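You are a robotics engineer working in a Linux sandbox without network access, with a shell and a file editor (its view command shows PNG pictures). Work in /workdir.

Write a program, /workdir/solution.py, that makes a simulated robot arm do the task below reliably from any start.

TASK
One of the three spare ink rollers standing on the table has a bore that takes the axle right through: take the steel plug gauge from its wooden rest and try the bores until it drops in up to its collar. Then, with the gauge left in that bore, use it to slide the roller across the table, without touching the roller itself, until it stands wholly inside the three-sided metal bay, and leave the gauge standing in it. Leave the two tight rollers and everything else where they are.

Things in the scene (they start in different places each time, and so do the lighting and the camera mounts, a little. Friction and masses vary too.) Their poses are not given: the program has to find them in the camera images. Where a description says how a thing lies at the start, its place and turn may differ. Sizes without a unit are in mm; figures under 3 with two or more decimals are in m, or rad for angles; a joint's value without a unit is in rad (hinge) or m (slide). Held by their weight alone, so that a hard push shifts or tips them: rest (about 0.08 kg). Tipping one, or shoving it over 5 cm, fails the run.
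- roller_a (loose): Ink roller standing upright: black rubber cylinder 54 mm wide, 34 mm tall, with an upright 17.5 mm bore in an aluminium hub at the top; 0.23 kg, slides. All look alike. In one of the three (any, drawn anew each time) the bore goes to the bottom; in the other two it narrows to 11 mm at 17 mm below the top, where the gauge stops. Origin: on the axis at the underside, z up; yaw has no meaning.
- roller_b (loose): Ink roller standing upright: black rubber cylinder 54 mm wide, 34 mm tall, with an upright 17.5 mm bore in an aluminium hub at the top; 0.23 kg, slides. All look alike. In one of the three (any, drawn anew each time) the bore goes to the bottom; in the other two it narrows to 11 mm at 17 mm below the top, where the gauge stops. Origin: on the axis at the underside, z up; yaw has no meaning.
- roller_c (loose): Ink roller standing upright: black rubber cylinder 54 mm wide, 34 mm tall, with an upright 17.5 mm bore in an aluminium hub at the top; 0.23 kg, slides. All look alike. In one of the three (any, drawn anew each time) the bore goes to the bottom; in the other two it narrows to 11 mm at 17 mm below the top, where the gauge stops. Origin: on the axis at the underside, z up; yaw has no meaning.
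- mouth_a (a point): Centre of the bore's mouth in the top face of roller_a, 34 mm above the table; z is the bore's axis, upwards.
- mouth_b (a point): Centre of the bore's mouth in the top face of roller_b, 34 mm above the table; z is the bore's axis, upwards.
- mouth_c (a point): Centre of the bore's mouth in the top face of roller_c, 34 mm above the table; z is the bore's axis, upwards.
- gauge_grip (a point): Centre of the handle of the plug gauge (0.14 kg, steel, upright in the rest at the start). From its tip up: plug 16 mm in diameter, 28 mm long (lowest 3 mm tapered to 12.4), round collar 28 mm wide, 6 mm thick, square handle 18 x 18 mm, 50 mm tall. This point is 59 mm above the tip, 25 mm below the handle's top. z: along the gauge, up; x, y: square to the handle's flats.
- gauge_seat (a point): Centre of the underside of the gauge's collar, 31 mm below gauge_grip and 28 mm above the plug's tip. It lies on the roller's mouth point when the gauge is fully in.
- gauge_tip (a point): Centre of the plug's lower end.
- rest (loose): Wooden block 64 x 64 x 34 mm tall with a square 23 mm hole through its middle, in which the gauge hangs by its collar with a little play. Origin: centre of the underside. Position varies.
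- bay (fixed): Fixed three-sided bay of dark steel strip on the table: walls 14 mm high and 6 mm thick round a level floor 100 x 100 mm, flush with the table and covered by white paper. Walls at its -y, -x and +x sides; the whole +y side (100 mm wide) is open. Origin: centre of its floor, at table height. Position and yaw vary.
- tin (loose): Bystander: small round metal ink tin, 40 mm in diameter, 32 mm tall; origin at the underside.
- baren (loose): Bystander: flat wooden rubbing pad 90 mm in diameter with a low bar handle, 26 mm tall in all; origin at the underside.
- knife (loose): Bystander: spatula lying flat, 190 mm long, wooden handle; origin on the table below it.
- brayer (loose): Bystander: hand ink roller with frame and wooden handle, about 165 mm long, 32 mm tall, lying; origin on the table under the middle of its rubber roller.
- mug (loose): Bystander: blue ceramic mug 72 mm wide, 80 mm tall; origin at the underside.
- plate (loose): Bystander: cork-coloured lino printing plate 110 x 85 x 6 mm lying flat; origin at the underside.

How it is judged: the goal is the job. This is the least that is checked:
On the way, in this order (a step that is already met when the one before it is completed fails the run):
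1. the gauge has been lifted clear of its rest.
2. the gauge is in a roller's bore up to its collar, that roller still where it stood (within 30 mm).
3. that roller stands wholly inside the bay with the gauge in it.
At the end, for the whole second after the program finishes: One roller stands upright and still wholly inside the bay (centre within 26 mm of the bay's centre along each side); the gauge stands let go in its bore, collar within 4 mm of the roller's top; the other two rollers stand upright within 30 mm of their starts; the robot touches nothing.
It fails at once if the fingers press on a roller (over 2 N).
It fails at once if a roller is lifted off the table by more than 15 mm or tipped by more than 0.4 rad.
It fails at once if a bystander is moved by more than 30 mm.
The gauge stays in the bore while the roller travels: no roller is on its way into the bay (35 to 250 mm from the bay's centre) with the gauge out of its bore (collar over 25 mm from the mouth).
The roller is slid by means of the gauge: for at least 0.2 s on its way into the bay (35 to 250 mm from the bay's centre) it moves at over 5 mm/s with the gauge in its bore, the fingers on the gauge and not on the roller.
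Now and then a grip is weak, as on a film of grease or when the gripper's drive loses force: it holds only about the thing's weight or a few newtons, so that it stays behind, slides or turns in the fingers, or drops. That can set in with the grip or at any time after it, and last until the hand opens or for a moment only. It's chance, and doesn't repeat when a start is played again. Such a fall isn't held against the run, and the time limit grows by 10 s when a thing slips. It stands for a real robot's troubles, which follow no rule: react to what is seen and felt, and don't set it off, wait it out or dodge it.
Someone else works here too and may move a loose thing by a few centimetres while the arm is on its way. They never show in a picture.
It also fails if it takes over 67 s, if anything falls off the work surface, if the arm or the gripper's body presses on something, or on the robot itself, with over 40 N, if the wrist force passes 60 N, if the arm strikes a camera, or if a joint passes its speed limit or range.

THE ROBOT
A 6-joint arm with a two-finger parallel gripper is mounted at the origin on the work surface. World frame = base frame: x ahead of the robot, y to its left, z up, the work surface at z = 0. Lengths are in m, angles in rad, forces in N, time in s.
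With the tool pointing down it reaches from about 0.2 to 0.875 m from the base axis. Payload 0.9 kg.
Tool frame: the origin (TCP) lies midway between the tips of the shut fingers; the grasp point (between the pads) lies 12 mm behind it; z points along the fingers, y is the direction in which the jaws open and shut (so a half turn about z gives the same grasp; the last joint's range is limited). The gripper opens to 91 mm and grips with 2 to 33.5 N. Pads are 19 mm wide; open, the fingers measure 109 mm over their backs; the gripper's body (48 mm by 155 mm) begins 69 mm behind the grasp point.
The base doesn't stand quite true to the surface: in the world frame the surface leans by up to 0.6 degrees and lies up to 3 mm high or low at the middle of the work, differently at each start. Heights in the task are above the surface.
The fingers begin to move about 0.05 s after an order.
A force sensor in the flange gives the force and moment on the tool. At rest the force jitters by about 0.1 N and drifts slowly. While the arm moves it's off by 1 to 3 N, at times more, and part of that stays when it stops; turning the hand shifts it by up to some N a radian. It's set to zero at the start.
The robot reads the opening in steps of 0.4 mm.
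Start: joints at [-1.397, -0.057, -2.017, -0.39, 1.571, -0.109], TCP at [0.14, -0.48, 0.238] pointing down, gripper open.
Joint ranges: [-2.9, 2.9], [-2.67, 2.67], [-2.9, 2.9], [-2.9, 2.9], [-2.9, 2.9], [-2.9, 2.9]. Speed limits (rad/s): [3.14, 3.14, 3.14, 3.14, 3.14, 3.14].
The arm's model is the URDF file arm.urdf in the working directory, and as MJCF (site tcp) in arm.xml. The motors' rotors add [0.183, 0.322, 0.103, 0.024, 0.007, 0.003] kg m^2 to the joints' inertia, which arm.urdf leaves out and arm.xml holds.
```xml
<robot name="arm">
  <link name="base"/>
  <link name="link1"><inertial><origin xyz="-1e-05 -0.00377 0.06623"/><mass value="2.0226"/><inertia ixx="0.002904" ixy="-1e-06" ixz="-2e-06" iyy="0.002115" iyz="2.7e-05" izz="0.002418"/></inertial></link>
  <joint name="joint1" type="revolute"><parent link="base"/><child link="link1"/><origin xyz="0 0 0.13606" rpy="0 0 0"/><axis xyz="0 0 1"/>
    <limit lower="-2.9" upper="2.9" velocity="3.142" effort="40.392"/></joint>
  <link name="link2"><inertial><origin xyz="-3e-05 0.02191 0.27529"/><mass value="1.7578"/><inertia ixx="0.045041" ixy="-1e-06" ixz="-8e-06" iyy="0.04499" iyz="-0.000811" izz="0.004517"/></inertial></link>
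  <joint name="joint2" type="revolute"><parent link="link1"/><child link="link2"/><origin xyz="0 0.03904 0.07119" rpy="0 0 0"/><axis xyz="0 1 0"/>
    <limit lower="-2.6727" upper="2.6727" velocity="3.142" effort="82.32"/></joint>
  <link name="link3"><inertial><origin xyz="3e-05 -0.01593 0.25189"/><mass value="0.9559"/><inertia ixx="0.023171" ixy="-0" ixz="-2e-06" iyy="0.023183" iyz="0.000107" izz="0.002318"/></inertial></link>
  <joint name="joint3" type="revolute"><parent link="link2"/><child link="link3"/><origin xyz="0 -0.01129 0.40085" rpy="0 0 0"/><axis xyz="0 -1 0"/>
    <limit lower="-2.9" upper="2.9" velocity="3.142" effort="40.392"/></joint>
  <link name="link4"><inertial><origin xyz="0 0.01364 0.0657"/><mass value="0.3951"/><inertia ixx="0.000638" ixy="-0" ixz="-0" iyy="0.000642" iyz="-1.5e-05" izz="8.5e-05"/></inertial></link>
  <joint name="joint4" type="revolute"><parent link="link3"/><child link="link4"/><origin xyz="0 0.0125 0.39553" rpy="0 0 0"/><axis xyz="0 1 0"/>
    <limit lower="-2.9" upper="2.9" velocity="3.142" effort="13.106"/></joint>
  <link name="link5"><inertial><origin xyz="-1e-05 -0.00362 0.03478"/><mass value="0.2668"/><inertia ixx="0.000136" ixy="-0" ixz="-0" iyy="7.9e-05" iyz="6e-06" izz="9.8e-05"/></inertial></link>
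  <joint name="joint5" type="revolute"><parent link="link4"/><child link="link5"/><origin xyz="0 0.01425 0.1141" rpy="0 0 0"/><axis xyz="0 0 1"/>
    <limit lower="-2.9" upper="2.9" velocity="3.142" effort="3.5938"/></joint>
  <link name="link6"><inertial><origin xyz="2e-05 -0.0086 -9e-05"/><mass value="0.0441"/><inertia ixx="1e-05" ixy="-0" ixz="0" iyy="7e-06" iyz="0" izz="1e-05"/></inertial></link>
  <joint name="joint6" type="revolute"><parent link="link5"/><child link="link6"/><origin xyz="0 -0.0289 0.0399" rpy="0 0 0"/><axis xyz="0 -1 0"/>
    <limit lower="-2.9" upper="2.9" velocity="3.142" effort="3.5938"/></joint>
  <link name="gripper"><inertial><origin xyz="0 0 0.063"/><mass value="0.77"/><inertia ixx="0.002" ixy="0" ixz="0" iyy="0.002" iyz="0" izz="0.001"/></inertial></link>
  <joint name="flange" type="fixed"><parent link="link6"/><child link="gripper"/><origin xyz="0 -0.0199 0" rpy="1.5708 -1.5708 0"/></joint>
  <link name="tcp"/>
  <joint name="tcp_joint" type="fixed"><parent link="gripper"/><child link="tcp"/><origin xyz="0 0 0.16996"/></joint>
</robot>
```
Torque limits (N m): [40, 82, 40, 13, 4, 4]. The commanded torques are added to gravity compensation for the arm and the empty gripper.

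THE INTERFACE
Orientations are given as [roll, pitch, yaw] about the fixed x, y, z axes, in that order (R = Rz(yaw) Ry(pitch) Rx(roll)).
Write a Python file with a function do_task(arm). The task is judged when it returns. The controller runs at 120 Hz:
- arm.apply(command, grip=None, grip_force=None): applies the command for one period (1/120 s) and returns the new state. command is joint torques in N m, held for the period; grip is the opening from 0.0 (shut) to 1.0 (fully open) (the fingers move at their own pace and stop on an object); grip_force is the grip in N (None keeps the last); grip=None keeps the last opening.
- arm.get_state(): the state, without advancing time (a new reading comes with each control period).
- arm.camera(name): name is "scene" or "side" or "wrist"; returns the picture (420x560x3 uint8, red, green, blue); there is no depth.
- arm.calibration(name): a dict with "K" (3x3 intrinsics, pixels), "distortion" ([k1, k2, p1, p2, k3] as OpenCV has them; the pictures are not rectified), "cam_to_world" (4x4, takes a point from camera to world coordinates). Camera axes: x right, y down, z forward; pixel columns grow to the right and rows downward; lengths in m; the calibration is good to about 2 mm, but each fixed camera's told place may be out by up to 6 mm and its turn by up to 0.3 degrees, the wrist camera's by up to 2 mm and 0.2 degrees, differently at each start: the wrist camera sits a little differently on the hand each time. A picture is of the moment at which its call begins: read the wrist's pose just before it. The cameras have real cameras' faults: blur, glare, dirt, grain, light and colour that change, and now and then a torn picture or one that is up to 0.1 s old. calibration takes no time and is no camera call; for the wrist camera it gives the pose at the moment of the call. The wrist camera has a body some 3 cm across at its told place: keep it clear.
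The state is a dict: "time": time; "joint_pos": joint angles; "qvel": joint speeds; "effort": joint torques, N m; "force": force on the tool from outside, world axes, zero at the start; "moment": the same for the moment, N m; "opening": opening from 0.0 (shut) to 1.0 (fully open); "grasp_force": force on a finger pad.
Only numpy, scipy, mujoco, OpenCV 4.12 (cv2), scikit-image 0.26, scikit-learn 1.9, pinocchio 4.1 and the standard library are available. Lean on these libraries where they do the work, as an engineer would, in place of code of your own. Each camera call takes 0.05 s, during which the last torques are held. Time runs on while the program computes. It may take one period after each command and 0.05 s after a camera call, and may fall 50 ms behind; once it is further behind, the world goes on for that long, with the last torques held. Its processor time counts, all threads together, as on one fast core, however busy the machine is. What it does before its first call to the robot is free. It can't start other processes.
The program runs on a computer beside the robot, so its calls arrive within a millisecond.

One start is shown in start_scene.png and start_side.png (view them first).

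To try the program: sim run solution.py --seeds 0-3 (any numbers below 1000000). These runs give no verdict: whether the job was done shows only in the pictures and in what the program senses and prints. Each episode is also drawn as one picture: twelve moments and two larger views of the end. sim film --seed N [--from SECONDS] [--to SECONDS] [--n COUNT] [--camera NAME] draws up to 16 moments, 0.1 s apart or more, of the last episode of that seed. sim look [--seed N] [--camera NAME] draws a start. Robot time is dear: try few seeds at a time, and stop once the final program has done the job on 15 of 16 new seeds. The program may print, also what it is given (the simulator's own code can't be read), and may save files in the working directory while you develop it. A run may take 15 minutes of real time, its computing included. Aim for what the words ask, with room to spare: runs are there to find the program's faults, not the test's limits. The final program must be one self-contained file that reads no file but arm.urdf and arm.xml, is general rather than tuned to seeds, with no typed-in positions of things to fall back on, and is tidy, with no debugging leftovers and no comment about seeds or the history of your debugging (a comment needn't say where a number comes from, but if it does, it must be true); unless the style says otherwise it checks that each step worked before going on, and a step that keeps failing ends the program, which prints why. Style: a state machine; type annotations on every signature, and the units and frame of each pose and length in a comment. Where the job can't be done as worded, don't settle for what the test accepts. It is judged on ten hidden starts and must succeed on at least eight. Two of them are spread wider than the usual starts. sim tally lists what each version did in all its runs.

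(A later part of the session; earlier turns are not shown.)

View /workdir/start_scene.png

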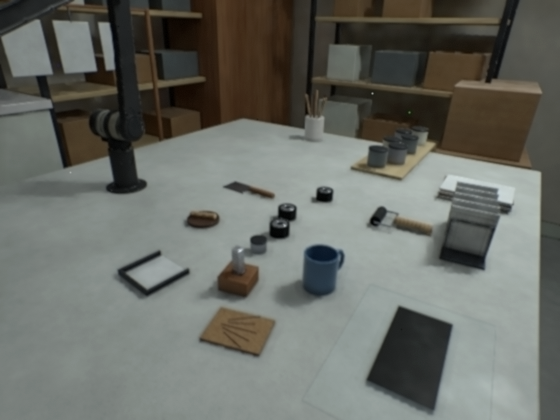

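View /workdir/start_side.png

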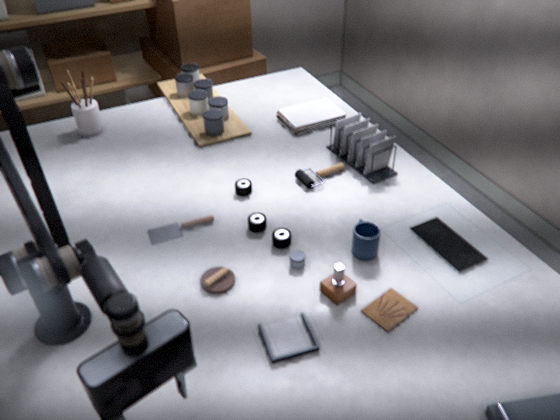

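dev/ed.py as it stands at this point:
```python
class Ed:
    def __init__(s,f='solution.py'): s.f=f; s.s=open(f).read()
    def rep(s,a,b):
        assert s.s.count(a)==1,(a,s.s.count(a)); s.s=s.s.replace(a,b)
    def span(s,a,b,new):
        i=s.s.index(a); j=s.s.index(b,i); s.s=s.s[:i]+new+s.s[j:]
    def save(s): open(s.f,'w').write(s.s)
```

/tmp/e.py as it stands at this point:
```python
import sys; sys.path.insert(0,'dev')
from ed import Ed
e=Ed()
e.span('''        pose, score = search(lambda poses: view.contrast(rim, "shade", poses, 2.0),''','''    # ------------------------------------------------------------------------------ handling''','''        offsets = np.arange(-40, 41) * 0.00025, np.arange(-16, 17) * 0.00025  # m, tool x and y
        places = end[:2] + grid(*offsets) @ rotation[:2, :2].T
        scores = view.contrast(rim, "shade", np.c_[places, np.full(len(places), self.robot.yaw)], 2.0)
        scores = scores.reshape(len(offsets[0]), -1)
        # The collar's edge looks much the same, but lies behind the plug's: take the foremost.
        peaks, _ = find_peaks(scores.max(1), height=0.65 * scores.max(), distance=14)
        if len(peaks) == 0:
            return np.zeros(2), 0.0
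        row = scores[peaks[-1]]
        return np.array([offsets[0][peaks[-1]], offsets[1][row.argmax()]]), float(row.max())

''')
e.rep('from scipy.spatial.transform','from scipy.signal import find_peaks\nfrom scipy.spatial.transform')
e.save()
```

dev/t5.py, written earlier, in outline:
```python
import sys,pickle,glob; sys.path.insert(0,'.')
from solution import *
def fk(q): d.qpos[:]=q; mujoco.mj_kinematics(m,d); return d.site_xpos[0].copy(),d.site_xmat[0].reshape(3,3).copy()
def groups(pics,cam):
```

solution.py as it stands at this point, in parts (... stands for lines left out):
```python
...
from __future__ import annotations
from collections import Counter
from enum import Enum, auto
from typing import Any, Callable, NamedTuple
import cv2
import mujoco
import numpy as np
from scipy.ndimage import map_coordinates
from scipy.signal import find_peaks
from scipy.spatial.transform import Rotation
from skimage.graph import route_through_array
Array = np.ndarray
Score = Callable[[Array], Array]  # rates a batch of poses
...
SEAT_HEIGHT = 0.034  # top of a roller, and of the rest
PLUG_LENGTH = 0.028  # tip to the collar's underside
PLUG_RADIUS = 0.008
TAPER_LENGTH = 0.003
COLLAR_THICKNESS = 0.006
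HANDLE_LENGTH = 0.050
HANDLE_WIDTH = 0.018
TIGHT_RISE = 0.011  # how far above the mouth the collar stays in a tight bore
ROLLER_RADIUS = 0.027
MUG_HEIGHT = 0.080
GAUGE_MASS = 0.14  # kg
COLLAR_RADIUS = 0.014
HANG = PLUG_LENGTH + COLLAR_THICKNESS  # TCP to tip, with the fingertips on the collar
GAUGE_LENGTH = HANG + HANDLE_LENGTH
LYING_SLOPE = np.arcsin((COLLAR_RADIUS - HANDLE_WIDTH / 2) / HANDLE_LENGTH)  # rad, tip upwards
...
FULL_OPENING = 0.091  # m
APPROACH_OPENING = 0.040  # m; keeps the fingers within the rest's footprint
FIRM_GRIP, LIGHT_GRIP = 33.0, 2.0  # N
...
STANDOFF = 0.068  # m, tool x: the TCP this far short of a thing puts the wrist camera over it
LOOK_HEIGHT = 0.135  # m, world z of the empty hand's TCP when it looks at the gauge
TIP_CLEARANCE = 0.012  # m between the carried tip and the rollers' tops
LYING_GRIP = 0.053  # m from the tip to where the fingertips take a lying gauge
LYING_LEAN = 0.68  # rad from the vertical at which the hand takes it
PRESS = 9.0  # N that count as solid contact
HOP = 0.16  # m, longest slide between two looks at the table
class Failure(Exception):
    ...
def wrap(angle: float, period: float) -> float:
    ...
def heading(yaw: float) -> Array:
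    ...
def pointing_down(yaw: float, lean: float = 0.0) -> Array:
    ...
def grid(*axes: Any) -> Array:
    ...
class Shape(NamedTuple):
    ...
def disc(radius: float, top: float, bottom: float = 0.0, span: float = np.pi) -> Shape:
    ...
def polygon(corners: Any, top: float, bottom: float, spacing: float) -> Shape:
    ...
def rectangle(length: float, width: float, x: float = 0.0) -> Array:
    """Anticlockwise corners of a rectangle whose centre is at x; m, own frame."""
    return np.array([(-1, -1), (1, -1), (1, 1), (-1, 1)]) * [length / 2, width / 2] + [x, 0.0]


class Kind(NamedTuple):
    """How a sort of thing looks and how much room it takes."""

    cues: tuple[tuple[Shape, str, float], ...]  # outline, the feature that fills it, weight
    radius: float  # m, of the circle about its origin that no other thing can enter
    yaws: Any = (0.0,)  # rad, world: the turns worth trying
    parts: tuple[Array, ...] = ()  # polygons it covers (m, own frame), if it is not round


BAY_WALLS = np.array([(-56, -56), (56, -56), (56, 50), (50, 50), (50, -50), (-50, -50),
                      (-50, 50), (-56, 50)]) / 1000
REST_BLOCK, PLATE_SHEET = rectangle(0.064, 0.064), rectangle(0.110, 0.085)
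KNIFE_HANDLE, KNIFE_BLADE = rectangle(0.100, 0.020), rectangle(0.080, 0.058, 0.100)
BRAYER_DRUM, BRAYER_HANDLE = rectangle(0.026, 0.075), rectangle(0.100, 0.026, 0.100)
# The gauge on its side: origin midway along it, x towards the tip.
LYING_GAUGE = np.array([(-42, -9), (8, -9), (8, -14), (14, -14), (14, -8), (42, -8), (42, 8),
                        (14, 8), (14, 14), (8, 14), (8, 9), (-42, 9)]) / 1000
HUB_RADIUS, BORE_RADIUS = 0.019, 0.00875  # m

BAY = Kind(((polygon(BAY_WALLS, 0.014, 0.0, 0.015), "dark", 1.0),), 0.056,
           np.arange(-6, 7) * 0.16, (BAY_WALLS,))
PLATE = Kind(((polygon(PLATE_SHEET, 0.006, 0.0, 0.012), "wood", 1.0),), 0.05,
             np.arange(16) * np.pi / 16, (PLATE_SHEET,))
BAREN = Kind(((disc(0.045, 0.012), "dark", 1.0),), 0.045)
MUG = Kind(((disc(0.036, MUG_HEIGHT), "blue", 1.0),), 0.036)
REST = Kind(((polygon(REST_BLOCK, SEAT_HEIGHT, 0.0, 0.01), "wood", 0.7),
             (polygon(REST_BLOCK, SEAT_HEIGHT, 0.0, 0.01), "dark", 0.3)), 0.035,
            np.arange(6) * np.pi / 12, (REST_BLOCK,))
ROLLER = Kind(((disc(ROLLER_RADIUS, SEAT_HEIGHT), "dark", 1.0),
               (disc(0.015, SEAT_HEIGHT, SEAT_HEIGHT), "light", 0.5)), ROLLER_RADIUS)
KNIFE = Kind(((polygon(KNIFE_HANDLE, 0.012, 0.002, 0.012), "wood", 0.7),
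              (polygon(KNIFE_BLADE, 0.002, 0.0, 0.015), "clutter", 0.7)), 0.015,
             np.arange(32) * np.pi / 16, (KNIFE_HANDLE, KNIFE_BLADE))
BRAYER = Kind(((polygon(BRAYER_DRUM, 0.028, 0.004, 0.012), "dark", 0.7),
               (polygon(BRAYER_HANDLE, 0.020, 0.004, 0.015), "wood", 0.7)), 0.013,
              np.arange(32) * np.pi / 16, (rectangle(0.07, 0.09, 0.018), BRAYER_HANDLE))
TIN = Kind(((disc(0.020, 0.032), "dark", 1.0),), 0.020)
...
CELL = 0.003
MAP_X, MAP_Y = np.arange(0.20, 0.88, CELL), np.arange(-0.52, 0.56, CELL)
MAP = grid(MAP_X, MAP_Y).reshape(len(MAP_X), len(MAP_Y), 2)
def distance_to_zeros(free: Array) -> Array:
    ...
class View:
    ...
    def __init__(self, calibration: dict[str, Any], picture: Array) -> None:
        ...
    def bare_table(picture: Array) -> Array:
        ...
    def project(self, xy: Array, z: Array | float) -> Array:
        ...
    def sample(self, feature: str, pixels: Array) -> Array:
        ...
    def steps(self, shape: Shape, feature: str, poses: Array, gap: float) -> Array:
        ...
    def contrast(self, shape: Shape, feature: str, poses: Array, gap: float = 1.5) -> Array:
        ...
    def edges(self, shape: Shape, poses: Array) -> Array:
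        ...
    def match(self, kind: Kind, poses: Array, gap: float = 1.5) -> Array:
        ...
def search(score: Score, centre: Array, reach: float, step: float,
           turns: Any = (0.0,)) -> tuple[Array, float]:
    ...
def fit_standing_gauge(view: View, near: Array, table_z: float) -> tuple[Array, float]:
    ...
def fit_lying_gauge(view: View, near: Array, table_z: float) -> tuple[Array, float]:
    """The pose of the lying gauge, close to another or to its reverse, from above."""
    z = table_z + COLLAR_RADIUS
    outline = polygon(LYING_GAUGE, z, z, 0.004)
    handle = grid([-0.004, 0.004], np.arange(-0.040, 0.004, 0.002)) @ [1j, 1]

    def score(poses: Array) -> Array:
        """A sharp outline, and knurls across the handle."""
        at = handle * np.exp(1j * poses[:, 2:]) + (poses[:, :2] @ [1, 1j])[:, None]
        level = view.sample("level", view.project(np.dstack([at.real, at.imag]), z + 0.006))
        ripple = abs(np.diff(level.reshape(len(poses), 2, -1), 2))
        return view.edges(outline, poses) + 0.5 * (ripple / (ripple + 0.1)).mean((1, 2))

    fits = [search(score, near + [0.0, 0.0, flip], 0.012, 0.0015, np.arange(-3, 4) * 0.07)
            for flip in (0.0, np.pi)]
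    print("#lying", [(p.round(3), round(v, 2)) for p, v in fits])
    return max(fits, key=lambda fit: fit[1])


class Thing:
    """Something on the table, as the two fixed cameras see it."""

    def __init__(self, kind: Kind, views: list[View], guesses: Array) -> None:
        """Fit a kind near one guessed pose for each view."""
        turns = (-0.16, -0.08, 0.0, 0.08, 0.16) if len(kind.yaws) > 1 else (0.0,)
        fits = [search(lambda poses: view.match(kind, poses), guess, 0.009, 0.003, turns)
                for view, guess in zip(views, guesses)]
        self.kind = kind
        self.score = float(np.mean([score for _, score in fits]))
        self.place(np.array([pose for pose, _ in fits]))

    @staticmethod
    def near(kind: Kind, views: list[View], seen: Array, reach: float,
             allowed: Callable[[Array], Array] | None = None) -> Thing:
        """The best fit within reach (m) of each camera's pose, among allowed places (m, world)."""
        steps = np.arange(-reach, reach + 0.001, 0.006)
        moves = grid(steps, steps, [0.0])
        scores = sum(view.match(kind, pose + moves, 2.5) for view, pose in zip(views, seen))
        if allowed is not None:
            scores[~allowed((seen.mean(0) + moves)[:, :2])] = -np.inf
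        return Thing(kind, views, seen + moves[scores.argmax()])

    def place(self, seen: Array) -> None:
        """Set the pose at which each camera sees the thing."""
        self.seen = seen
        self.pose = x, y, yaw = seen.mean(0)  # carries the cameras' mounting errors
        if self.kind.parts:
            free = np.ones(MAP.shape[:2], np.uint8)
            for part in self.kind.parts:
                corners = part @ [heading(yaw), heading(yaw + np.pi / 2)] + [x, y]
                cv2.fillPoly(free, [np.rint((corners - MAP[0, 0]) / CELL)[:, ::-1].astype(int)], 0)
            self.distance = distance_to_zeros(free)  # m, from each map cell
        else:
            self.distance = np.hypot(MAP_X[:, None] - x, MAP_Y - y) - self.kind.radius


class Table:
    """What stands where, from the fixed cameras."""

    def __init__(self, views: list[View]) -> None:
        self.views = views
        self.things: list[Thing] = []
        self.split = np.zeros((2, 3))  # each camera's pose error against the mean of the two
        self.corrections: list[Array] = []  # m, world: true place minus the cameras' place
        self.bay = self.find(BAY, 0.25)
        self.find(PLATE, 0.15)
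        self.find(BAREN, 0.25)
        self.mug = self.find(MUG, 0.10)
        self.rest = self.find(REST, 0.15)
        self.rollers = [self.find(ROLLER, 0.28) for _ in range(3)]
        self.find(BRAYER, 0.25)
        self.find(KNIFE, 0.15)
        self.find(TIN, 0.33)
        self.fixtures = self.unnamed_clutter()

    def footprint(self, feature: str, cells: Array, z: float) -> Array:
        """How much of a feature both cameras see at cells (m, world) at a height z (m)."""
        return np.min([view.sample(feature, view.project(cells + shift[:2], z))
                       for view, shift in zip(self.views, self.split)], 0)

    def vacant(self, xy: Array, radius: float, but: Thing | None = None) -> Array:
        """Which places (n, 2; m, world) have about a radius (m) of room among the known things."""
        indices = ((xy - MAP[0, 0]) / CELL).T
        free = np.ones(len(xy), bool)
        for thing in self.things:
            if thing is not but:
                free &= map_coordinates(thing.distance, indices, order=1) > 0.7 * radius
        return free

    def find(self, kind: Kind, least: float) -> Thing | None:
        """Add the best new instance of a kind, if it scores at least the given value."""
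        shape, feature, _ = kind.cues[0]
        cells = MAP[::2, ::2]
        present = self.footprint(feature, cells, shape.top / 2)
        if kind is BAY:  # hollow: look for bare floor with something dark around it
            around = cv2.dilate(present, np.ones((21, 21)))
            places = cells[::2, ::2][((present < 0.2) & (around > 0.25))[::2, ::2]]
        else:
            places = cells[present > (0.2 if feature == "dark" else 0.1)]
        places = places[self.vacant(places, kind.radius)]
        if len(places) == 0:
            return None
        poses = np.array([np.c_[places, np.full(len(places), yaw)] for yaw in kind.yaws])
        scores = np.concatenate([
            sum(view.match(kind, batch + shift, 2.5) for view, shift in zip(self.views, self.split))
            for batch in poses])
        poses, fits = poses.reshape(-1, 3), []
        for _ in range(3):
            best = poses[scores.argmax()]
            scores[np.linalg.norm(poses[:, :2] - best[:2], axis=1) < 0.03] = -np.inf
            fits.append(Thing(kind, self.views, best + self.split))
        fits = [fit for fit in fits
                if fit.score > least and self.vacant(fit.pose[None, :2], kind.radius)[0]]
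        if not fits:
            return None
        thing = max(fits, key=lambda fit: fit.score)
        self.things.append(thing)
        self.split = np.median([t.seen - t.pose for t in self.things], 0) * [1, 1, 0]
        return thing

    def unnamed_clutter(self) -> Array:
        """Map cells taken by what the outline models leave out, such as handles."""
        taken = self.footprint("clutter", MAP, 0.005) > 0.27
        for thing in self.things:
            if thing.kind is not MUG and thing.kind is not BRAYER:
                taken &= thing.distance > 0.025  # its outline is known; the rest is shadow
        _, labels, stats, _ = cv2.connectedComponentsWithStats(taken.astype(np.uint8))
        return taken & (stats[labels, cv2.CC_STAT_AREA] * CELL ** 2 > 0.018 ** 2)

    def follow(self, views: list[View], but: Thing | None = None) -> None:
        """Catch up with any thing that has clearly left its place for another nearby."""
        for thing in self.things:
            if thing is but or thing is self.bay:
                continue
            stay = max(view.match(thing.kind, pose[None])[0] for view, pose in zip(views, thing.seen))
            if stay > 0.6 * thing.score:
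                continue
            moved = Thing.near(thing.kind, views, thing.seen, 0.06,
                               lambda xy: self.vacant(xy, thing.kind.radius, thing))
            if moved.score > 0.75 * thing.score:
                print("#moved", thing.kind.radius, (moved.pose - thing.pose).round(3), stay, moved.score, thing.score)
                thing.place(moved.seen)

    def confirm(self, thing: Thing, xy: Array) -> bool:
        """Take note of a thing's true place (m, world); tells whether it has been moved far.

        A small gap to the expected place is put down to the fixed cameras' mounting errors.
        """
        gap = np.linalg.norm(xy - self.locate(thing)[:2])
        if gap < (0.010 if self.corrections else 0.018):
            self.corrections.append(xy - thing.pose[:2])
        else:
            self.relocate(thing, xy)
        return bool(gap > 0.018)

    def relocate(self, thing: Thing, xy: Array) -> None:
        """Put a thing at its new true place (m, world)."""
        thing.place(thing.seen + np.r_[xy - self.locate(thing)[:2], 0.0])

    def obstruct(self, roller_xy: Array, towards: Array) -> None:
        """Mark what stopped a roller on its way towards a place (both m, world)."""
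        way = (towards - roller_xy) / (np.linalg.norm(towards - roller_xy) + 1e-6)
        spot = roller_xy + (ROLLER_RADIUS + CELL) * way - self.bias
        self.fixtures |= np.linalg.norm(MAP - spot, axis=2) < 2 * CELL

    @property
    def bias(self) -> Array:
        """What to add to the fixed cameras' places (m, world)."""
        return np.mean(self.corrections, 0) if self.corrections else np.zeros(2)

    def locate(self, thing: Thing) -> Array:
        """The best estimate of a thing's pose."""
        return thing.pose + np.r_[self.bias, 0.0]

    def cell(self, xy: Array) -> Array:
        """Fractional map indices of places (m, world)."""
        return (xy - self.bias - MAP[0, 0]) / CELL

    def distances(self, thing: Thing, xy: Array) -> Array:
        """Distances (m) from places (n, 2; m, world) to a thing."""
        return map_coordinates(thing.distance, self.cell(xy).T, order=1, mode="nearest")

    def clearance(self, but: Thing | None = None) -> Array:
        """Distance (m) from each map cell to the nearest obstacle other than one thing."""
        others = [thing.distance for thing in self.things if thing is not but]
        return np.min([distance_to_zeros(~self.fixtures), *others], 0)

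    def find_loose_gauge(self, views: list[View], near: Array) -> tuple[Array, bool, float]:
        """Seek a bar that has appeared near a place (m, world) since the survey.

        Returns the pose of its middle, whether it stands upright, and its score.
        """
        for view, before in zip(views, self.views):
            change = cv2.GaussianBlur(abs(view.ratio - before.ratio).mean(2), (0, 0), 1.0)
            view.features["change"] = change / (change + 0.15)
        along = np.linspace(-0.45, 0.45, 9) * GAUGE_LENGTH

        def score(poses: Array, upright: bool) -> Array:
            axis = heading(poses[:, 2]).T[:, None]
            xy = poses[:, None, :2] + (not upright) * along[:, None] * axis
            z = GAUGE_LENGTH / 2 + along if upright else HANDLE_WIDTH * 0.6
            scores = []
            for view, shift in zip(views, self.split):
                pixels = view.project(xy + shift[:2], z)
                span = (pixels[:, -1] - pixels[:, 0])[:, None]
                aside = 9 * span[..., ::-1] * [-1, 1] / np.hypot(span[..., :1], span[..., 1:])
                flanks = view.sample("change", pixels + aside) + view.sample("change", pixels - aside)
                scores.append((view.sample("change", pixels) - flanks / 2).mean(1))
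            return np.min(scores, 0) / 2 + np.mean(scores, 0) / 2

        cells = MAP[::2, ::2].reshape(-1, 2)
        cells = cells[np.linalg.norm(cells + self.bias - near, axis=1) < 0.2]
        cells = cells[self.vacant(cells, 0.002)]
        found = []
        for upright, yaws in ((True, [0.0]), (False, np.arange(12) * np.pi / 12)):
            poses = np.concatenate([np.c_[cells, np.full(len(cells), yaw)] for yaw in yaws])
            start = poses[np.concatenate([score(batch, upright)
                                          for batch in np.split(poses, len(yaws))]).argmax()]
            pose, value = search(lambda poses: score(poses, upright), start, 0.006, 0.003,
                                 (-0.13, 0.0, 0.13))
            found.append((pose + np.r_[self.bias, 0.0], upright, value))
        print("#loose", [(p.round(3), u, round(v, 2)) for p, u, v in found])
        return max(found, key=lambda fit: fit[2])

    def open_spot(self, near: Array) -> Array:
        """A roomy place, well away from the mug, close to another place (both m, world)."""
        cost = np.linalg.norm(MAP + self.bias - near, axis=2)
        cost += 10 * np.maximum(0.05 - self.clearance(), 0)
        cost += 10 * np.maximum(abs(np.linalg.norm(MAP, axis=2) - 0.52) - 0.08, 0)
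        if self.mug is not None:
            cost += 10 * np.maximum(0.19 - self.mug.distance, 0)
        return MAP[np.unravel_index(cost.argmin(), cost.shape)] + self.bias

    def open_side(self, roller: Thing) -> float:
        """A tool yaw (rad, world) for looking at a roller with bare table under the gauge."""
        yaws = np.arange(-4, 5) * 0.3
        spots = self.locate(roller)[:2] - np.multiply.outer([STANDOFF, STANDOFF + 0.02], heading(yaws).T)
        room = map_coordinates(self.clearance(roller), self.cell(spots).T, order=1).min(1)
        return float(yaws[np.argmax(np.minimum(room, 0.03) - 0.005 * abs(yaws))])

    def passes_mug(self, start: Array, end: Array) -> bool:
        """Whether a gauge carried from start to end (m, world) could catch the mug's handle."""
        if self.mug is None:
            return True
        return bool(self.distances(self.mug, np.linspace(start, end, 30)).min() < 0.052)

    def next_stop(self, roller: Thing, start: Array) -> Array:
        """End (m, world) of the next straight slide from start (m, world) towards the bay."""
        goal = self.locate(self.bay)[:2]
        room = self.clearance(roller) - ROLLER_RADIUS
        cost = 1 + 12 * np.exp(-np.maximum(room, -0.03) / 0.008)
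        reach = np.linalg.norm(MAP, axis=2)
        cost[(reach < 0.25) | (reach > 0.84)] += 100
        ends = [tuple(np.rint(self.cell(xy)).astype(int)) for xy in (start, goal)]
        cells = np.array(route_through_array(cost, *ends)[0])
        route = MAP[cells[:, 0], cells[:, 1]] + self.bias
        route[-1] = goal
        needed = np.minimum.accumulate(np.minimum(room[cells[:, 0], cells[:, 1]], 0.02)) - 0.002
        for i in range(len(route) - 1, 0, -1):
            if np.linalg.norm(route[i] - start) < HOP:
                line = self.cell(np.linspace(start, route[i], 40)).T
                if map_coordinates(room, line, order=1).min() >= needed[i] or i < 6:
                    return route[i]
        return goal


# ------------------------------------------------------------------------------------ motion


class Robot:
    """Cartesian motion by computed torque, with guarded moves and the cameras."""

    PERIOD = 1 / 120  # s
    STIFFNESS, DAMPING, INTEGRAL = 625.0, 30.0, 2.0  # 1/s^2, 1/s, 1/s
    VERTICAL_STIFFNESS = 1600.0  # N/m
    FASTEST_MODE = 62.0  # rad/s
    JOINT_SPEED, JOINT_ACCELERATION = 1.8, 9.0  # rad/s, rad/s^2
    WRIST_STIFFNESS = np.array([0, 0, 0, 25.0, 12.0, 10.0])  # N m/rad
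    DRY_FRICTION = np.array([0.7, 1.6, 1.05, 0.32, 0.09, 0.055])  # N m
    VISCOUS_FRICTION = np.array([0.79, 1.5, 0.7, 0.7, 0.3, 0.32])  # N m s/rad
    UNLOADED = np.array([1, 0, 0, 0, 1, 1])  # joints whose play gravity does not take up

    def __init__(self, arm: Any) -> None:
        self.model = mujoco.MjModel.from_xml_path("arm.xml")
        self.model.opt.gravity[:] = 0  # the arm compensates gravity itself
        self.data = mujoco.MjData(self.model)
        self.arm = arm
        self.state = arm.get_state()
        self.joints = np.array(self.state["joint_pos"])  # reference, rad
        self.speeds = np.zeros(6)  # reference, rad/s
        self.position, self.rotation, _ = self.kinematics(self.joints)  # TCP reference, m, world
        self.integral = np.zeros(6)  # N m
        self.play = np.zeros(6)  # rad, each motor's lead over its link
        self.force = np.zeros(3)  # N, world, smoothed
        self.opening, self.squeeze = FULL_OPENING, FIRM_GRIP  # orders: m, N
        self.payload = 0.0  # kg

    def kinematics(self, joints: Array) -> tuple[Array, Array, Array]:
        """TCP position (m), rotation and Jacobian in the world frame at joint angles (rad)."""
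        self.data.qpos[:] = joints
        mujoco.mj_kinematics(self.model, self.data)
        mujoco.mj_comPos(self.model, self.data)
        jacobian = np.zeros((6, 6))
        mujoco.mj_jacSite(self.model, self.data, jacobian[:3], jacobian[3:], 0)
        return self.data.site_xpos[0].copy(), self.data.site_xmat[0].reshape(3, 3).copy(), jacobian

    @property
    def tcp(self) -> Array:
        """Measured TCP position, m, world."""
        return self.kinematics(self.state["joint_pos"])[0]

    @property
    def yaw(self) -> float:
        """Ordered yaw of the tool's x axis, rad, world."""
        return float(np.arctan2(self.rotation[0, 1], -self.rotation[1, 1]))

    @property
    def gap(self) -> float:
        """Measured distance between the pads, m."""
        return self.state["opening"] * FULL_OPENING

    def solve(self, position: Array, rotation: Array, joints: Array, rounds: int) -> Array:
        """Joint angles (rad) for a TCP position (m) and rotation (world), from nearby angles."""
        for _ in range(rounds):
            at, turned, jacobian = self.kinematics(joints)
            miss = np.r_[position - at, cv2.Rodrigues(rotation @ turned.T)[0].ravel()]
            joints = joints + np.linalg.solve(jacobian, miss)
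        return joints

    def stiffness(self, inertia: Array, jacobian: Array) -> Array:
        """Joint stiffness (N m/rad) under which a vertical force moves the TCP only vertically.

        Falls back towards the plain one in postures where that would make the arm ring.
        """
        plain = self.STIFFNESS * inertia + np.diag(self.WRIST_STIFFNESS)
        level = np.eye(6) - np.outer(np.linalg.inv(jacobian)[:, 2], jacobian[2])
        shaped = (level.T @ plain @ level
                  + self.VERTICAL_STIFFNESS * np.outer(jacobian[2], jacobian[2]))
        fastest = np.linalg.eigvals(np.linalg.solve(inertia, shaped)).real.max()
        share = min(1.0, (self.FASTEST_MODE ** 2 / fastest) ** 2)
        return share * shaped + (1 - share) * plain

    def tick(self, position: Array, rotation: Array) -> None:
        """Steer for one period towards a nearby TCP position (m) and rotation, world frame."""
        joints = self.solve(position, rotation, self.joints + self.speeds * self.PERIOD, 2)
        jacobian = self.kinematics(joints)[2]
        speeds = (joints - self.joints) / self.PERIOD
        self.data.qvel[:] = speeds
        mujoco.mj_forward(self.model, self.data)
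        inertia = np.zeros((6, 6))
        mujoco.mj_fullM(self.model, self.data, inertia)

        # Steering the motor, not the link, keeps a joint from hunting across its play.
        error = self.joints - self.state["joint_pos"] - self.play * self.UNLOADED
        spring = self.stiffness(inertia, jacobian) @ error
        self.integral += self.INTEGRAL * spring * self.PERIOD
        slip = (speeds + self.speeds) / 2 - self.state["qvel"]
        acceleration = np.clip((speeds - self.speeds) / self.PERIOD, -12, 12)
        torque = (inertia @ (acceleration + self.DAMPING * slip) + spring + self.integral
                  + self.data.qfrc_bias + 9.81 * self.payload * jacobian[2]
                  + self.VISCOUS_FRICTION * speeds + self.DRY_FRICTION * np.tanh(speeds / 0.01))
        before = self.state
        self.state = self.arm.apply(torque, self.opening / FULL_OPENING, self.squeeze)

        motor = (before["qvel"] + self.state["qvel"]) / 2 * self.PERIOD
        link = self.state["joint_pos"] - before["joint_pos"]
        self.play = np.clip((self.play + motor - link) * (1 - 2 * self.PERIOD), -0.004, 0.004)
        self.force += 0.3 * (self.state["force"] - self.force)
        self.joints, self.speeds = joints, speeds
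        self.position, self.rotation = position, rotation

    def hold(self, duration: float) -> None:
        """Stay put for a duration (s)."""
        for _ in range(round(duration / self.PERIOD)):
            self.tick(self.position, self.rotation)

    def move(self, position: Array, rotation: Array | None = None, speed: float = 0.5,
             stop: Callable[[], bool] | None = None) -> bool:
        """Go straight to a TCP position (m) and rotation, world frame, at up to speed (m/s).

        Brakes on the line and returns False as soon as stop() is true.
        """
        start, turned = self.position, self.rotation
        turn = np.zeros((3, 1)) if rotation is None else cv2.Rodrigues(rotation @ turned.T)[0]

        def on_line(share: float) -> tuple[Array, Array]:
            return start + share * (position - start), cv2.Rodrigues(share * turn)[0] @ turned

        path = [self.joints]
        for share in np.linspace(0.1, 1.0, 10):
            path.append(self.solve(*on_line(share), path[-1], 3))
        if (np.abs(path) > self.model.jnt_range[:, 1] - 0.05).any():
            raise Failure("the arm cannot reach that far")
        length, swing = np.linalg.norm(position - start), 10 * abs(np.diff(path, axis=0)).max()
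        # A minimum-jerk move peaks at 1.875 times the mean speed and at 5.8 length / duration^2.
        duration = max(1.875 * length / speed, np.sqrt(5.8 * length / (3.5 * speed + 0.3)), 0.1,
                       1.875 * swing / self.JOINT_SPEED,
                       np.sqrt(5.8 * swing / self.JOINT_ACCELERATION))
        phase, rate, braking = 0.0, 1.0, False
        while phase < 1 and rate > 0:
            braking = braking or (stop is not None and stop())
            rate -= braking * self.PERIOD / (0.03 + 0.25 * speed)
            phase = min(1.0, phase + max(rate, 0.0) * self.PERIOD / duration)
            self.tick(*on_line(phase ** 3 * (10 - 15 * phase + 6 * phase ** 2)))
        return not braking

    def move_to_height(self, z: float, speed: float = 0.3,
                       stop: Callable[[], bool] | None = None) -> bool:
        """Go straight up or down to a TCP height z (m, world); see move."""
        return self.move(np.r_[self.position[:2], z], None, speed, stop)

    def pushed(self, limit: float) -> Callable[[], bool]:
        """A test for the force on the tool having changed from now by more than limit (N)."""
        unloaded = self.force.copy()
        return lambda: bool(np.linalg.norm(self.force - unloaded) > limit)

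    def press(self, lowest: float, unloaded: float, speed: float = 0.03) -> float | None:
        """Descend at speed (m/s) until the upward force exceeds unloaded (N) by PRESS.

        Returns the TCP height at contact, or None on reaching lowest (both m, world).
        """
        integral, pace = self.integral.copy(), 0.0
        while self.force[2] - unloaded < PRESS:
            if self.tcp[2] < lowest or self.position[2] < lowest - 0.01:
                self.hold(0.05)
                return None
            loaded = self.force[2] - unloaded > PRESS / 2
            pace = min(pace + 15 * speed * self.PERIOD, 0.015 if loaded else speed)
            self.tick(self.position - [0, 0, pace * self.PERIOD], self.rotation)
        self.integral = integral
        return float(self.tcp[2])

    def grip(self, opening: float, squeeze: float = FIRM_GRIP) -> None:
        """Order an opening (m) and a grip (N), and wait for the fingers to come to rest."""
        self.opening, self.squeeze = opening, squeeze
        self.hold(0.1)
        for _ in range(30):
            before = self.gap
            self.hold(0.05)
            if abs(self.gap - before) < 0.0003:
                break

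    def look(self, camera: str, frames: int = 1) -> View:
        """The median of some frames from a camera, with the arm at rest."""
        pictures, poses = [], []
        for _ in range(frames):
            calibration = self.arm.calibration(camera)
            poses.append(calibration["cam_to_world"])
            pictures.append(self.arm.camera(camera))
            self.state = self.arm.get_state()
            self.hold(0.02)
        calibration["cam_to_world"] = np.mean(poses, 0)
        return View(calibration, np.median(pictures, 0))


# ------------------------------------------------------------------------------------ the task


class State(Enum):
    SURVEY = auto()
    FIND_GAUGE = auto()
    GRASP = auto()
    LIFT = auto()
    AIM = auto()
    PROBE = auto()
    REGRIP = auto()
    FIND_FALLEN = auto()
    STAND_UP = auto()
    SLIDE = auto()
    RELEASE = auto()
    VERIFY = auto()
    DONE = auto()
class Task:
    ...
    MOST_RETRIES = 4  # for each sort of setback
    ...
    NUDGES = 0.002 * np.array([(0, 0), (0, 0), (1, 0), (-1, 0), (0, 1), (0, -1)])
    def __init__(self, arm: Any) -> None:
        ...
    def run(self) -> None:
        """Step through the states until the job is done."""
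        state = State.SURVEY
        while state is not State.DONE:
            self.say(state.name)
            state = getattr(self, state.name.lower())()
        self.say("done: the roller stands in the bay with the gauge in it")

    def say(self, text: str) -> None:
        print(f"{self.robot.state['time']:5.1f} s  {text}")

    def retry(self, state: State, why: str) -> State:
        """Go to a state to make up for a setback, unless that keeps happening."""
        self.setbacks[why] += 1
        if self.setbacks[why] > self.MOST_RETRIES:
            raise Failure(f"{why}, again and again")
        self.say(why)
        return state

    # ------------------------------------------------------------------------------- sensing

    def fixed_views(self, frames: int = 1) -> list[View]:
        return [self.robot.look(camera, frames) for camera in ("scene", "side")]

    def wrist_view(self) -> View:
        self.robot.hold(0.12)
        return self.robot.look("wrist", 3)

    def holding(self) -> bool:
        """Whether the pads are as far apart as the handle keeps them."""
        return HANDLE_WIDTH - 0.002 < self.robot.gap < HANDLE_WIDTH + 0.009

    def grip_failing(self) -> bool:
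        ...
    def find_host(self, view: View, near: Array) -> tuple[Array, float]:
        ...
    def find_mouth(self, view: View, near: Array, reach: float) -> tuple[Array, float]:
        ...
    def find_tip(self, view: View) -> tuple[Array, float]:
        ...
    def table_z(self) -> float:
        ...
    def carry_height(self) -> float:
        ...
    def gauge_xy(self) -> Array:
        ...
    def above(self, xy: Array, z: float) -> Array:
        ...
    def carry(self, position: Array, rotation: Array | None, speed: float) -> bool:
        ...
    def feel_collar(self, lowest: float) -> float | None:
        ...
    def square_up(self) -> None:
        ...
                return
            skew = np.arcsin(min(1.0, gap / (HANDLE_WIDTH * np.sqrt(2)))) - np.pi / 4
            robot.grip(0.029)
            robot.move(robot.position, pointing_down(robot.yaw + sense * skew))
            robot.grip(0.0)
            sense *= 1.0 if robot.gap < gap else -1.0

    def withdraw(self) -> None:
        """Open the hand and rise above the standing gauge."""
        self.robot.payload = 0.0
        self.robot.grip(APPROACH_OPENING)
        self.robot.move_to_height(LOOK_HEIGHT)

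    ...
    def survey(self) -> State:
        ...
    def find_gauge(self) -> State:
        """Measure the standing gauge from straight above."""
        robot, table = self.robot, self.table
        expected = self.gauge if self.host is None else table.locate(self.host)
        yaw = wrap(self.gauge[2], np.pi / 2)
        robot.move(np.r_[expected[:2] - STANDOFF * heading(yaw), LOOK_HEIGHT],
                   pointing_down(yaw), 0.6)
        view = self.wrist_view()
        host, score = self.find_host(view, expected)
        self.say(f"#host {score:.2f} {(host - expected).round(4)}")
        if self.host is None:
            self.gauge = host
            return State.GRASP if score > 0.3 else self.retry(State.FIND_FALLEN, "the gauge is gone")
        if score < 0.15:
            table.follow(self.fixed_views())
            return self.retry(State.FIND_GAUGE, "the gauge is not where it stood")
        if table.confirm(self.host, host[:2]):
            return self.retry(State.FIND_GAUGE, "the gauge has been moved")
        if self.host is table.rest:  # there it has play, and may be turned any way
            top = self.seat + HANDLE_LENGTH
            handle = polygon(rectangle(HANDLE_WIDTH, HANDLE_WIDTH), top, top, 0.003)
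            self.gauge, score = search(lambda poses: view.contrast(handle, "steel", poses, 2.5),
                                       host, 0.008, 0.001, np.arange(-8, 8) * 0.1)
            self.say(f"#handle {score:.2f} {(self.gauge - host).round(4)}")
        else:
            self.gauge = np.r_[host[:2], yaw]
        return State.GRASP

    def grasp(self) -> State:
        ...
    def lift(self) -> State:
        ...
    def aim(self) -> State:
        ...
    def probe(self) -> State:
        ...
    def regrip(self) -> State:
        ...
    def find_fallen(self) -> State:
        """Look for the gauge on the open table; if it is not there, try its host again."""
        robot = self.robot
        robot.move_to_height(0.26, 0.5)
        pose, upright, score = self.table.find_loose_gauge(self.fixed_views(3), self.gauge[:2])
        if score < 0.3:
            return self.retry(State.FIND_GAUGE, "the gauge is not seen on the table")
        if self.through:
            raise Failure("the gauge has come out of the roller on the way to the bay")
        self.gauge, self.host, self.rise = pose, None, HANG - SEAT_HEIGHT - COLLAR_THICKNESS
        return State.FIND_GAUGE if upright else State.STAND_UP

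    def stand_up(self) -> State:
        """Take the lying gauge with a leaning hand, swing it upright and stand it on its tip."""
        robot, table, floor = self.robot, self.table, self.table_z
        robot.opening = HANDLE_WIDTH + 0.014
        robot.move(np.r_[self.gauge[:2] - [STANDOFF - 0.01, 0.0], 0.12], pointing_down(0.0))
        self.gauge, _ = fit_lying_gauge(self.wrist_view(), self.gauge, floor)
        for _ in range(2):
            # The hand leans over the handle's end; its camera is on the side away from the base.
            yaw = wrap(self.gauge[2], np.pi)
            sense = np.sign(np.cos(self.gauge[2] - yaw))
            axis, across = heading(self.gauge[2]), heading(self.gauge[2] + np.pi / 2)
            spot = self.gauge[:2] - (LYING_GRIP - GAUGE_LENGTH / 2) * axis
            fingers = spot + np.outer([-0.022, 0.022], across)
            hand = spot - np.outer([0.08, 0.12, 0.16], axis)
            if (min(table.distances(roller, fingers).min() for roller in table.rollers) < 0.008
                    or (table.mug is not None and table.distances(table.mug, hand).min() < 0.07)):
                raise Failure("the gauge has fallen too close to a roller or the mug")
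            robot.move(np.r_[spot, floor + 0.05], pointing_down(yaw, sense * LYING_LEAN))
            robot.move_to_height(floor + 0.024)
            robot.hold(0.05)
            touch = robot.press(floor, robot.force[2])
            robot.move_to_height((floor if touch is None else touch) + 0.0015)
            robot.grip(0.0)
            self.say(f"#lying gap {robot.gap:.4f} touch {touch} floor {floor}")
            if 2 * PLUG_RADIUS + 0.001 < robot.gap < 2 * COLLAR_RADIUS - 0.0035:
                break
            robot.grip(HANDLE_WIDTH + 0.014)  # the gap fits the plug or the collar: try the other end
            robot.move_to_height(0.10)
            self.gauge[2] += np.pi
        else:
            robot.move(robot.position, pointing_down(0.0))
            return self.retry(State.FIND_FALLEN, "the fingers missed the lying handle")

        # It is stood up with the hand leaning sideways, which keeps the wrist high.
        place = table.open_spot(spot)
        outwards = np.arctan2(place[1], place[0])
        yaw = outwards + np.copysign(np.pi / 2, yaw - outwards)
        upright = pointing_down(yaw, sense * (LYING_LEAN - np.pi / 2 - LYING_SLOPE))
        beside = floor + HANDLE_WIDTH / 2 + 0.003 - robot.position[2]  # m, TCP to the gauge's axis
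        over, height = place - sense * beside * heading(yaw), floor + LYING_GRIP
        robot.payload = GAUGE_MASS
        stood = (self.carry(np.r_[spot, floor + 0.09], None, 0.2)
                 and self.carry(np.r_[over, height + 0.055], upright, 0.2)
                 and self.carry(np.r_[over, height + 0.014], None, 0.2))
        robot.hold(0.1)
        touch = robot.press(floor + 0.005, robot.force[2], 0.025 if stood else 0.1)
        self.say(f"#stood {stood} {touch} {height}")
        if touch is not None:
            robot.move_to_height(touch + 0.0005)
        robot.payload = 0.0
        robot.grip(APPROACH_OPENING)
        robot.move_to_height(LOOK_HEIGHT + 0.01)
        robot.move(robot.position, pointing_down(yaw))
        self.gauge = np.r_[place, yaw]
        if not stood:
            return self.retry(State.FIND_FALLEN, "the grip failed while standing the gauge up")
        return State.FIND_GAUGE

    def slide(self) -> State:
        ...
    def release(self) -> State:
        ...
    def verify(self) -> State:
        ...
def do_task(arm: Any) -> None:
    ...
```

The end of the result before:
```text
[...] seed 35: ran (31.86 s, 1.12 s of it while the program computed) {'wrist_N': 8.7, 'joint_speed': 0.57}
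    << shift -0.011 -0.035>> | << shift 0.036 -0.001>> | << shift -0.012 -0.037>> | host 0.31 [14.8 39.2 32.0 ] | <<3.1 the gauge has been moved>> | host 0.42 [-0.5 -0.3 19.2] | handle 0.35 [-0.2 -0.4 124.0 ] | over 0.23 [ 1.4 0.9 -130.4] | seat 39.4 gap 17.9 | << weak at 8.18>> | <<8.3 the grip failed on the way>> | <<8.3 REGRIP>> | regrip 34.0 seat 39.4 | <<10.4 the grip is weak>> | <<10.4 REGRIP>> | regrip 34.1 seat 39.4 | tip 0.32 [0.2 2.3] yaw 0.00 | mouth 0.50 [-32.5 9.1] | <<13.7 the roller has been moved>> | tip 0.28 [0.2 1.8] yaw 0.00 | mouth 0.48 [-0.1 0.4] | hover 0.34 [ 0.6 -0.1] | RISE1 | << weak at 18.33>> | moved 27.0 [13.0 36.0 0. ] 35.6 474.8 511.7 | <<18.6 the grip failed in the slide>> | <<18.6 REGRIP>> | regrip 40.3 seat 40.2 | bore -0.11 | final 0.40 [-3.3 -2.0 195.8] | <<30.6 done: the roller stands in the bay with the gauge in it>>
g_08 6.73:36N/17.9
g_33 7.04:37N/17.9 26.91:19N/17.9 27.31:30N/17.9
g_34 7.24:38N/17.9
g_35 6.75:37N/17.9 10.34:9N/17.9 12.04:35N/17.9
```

```bash
cd /workdir && cp solution.py dev/sol_debug.py && cat > /tmp/e.py <<'E'
import sys,re; sys.path.insert(0,'dev')
from ed import Ed
e=Ed()
e.s=''.join(l for l in e.s.splitlines(True) if 'self.say(f"#' not in l and 'print("#' not in l)
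e.rep('''            self.gauge, score = search(lambda poses: view.contrast(handle, "steel", poses, 2.5),
                                       host, 0.008, 0.001, np.arange(-8, 8) * 0.1)''','''            self.gauge, _ = search(lambda poses: view.contrast(handle, "steel", poses, 2.5),
                                   host, 0.008, 0.001, np.arange(-8, 8) * 0.1)''')
e.rep("    STAND_UP = auto()\n","    TAKE_LYING = auto()\n    STAND_UP = auto()\n")
e.rep("if upright else State.STAND_UP","if upright else State.TAKE_LYING")
e.span("    def stand_up(self)","        outwards = np.arctan2",'''    def take_lying(self) -> State:
        """Take the lying gauge by its handle, with the hand leaning over the handle's end."""
        robot, table, floor = self.robot, self.table, self.table_z
        robot.opening = HANDLE_WIDTH + 0.014
        robot.move(np.r_[self.gauge[:2] - [STANDOFF - 0.01, 0.0], 0.12], pointing_down(0.0))
        self.gauge, _ = fit_lying_gauge(self.wrist_view(), self.gauge, floor)
        for _ in range(2):  # either end may turn out to be the handle
            yaw, sense = self.lying_approach()
            axis, across = heading(self.gauge[2]), heading(self.gauge[2] + np.pi / 2)
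            spot = self.gauge[:2] - (LYING_GRIP - GAUGE_LENGTH / 2) * axis
            fingers = spot + np.outer([-0.022, 0.022], across)
            hand = spot - np.outer([0.08, 0.12, 0.16], axis)
            if (min(table.distances(roller, fingers).min() for roller in table.rollers) < 0.008
                    or (table.mug is not None and table.distances(table.mug, hand).min() < 0.07)):
                raise Failure("the gauge has fallen too close to a roller or the mug")
            robot.move(np.r_[spot, floor + 0.05], pointing_down(yaw, sense * LYING_LEAN))
            robot.move_to_height(floor + 0.024)
            robot.hold(0.05)
            touch = robot.press(floor, robot.force[2])
            robot.move_to_height((floor if touch is None else touch) + 0.0015)
            robot.grip(0.0)
            if 2 * PLUG_RADIUS + 0.001 < robot.gap < 2 * COLLAR_RADIUS - 0.0035:
                return State.STAND_UP
            robot.grip(HANDLE_WIDTH + 0.014)
            robot.move_to_height(0.10)
            self.gauge[2] += np.pi
        robot.move(robot.position, pointing_down(0.0))
        return self.retry(State.FIND_FALLEN, "the fingers missed the lying handle")

    def stand_up(self) -> State:
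        """Stand the gauge on its tip, with the hand leaning sideways to keep the wrist high."""
        robot, floor, spot = self.robot, self.table_z, self.robot.position[:2]
        yaw, sense = self.lying_approach()
        place = self.table.open_spot(spot)
''')
e.rep('''    def withdraw(self)''','''    def lying_approach(self) -> tuple[float, float]:
        """The tool yaw (rad, world) along the lying gauge that keeps the wrist camera outwards.

        Also returns +1 if the tool's x axis then points towards the tip, otherwise -1.
        """
        yaw = wrap(self.gauge[2], np.pi)
        return yaw, float(np.sign(np.cos(self.gauge[2] - yaw)))

    def withdraw(self)''')
e.rep('''    def say(self, text: str) -> None:
''','''    def say(self, text: str) -> None:
        """Print a line of the progress log."""
''')
e.rep('''    def fixed_views(self, frames: int = 1) -> list[View]:
''','''    def fixed_views(self, frames: int = 1) -> list[View]:
        """A view from each fixed camera."""
''')
e.rep('''    def wrist_view(self) -> View:
''','''    def wrist_view(self) -> View:
        """A view from the wrist camera, once the arm has settled."""
''')
e.rep('''        def on_line(share: float) -> tuple[Array, Array]:
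''','''        def on_line(share: float) -> tuple[Array, Array]:
            """TCP position (m) and rotation, world frame, at a share of the way."""
''')
e.rep('''        def score(poses: Array, upright: bool) -> Array:
''','''        def score(poses: Array, upright: bool) -> Array:
            """How much more the pictures have changed along the bar than beside it."""
''')
e.rep('''class State(Enum):
''','''class State(Enum):
    """The states; each is carried out by the Task method of the same name."""

''')
e.rep("np.arange(-6, 7) * 0.16, (BAY_WALLS,)","np.arange(-20, 20) * np.pi / 20, (BAY_WALLS,)")
e.save()
E
python /tmp/e.py; awk 'length>100{print FILENAME":"NR": "$0}' solution.py; python -m pyflakes solution.py 2>&1 | head; grep -n '#[a-z]\|print(\|seed' solution.py
cat > dev/t12.py <<'E'
import sys,time; sys.path.insert(0,'dev')
from t5 import *
import solution as N, sol_debug as O
for f in sorted(glob.glob('data/[abg]_*.pk')):
    log,pics=pickle.load(open(f,'rb')); o=[]
    for M in (O,N):
        V=[M.View(g[1][2],np.median([p[4] for p in g],0)) for g in [groups(pics,c)[0] for c in('scene','side')]]
        t=time.process_time(); T=M.Table(V); o.append((T.bay.pose*1e3,round(T.bay.score,2),round(time.process_time()-t,2)))
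    print(f,*o[0],*o[1])
E
python dev/t12.py
```

```text
solution.py:394:             stay = max(view.match(thing.kind, pose[None])[0] for view, pose in zip(views, thing.seen))
solution.py:466:                 flanks = view.sample("change", pixels + aside) + view.sample("change", pixels - aside)
solution.py:495:         spots = self.locate(roller)[:2] - np.multiply.outer([STANDOFF, STANDOFF + 0.02], heading(yaws).T)
solution.py:829:         scores = view.contrast(rim, "shade", np.c_[places, np.full(len(places), self.robot.yaw)], 2.0)
solution.py:917:                               key=lambda roller: np.linalg.norm((roller.pose - table.rest.pose)[:2]))
solution.py:932:             return State.GRASP if score > 0.3 else self.retry(State.FIND_FALLEN, "the gauge is gone")
solution.py:974:         """Draw the gauge straight up, so far that the fingers would leave it if it stayed behind."""
335:    def footprint(self, feature: str, cells: Array, z: float) -> Array:
353:        present = self.footprint(feature, cells, shape.top / 2)
382:        taken = self.footprint("clutter", MAP, 0.005) > 0.27
771:        print(f"{self.robot.state['time']:5.1f} s  {text}")
data/a_00.pk [ 433.6 -277.5   14.7] 0.44 3.78 [ 433.6 -277.5   14.7] 0.44 9.16
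data/a_01.pk [ 390.1 -218.2   67.8] 0.43 4.59 [ 390.1 -218.2   67.8] 0.43 8.13
data/a_02.pk [ 507.7 -256.3   77.4] 0.44 3.65 [ 507.7 -256.3   79.6] 0.43 7.68
data/a_03.pk [ 393.5 -297.6 -160. ] 0.43 4.87 [ 393.4 -297.8 -157.1] 0.43 8.11
data/a_04.pk [ 472.5 -264.7 -122.6] 0.43 4.41 [ 472.6 -264.8 -122.5] 0.43 8.16
data/a_05.pk [ 509.5 -221.5  -86.4] 0.46 3.71 [ 509.5 -221.5  -86.4] 0.46 7.55
data/a_06.pk [ 440.4 -249.5   46.4] 0.42 3.5 [ 440.4 -249.5   46.4] 0.42 7.56
data/a_07.pk [ 448.3 -342.4   99.2] 0.43 3.98 [ 448.4 -342.2   96.3] 0.43 7.81
data/a_08.pk [ 465.9 -294.8 -214.4] 0.46 3.3 [ 465.8 -294.8 -211.5] 0.46 7.15
data/a_09.pk [ 437.6 -238.3 -221.4] 0.45 3.52 [ 437.9 -238.1 -219.8] 0.45 7.71
data/a_10.pk [ 464.9 -230.4 -107.5] 0.4 3.92 [ 464.9 -230.3 -105.9] 0.4 7.89
data/a_11.pk [ 498.1 -316.5  -34.9] 0.41 4.32 [ 498.1 -316.5  -34.9] 0.41 9.07
data/b_22.pk [ 441.7 -233.7  -57. ] 0.43 4.13 [ 441.7 -233.7  -57. ] 0.43 8.73
data/b_23.pk [ 503.3 -288.    -6.4] 0.48 3.77 [ 503.3 -288.    -6.4] 0.48 9.23
data/b_24.pk [ 405.9 -326.6  -81.3] 0.41 4.76 [ 405.9 -326.6  -81.3] 0.41 10.04
data/b_25.pk [ 467.2 -231.7 -249.6] 0.45 4.09 [ 467.2 -231.7 -250.2] 0.45 9.8
data/b_26.pk [ 383.8 -275.1  209.6] 0.44 5.43 [ 384.  -275.1  211.8] 0.44 12.32
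data/b_27.pk [ 494.6 -297.6 -144. ] 0.43 6.39 [ 494.6 -297.6 -141.7] 0.43 12.48
data/b_28.pk [ 422.5 -324.9 -183. ] 0.43 6.2 [ 422.4 -325.  -182.7] 0.43 13.02
data/b_29.pk [ 465.8 -279.   223.4] 0.38 5.36 [ 465.9 -279.1  225.6] 0.38 11.87
data/g_08.pk [ 465.9 -294.8 -214.4] 0.46 5.41 [ 465.8 -294.8 -211.5] 0.46 11.72
data/g_33.pk [ 410.7 -284.3    8.3] 0.42 5.49 [ 410.7 -284.3    8.3] 0.42 12.71
data/g_34.pk [ 457.6 -254.2 -117.1] 0.45 5.89 [ 457.7 -254.2 -110.7] 0.45 13.49
data/g_35.pk [ 381.1 -293.1 -195.8] 0.4 6.16 [ 380.9 -293.1 -197.1] 0.4 12.44
```

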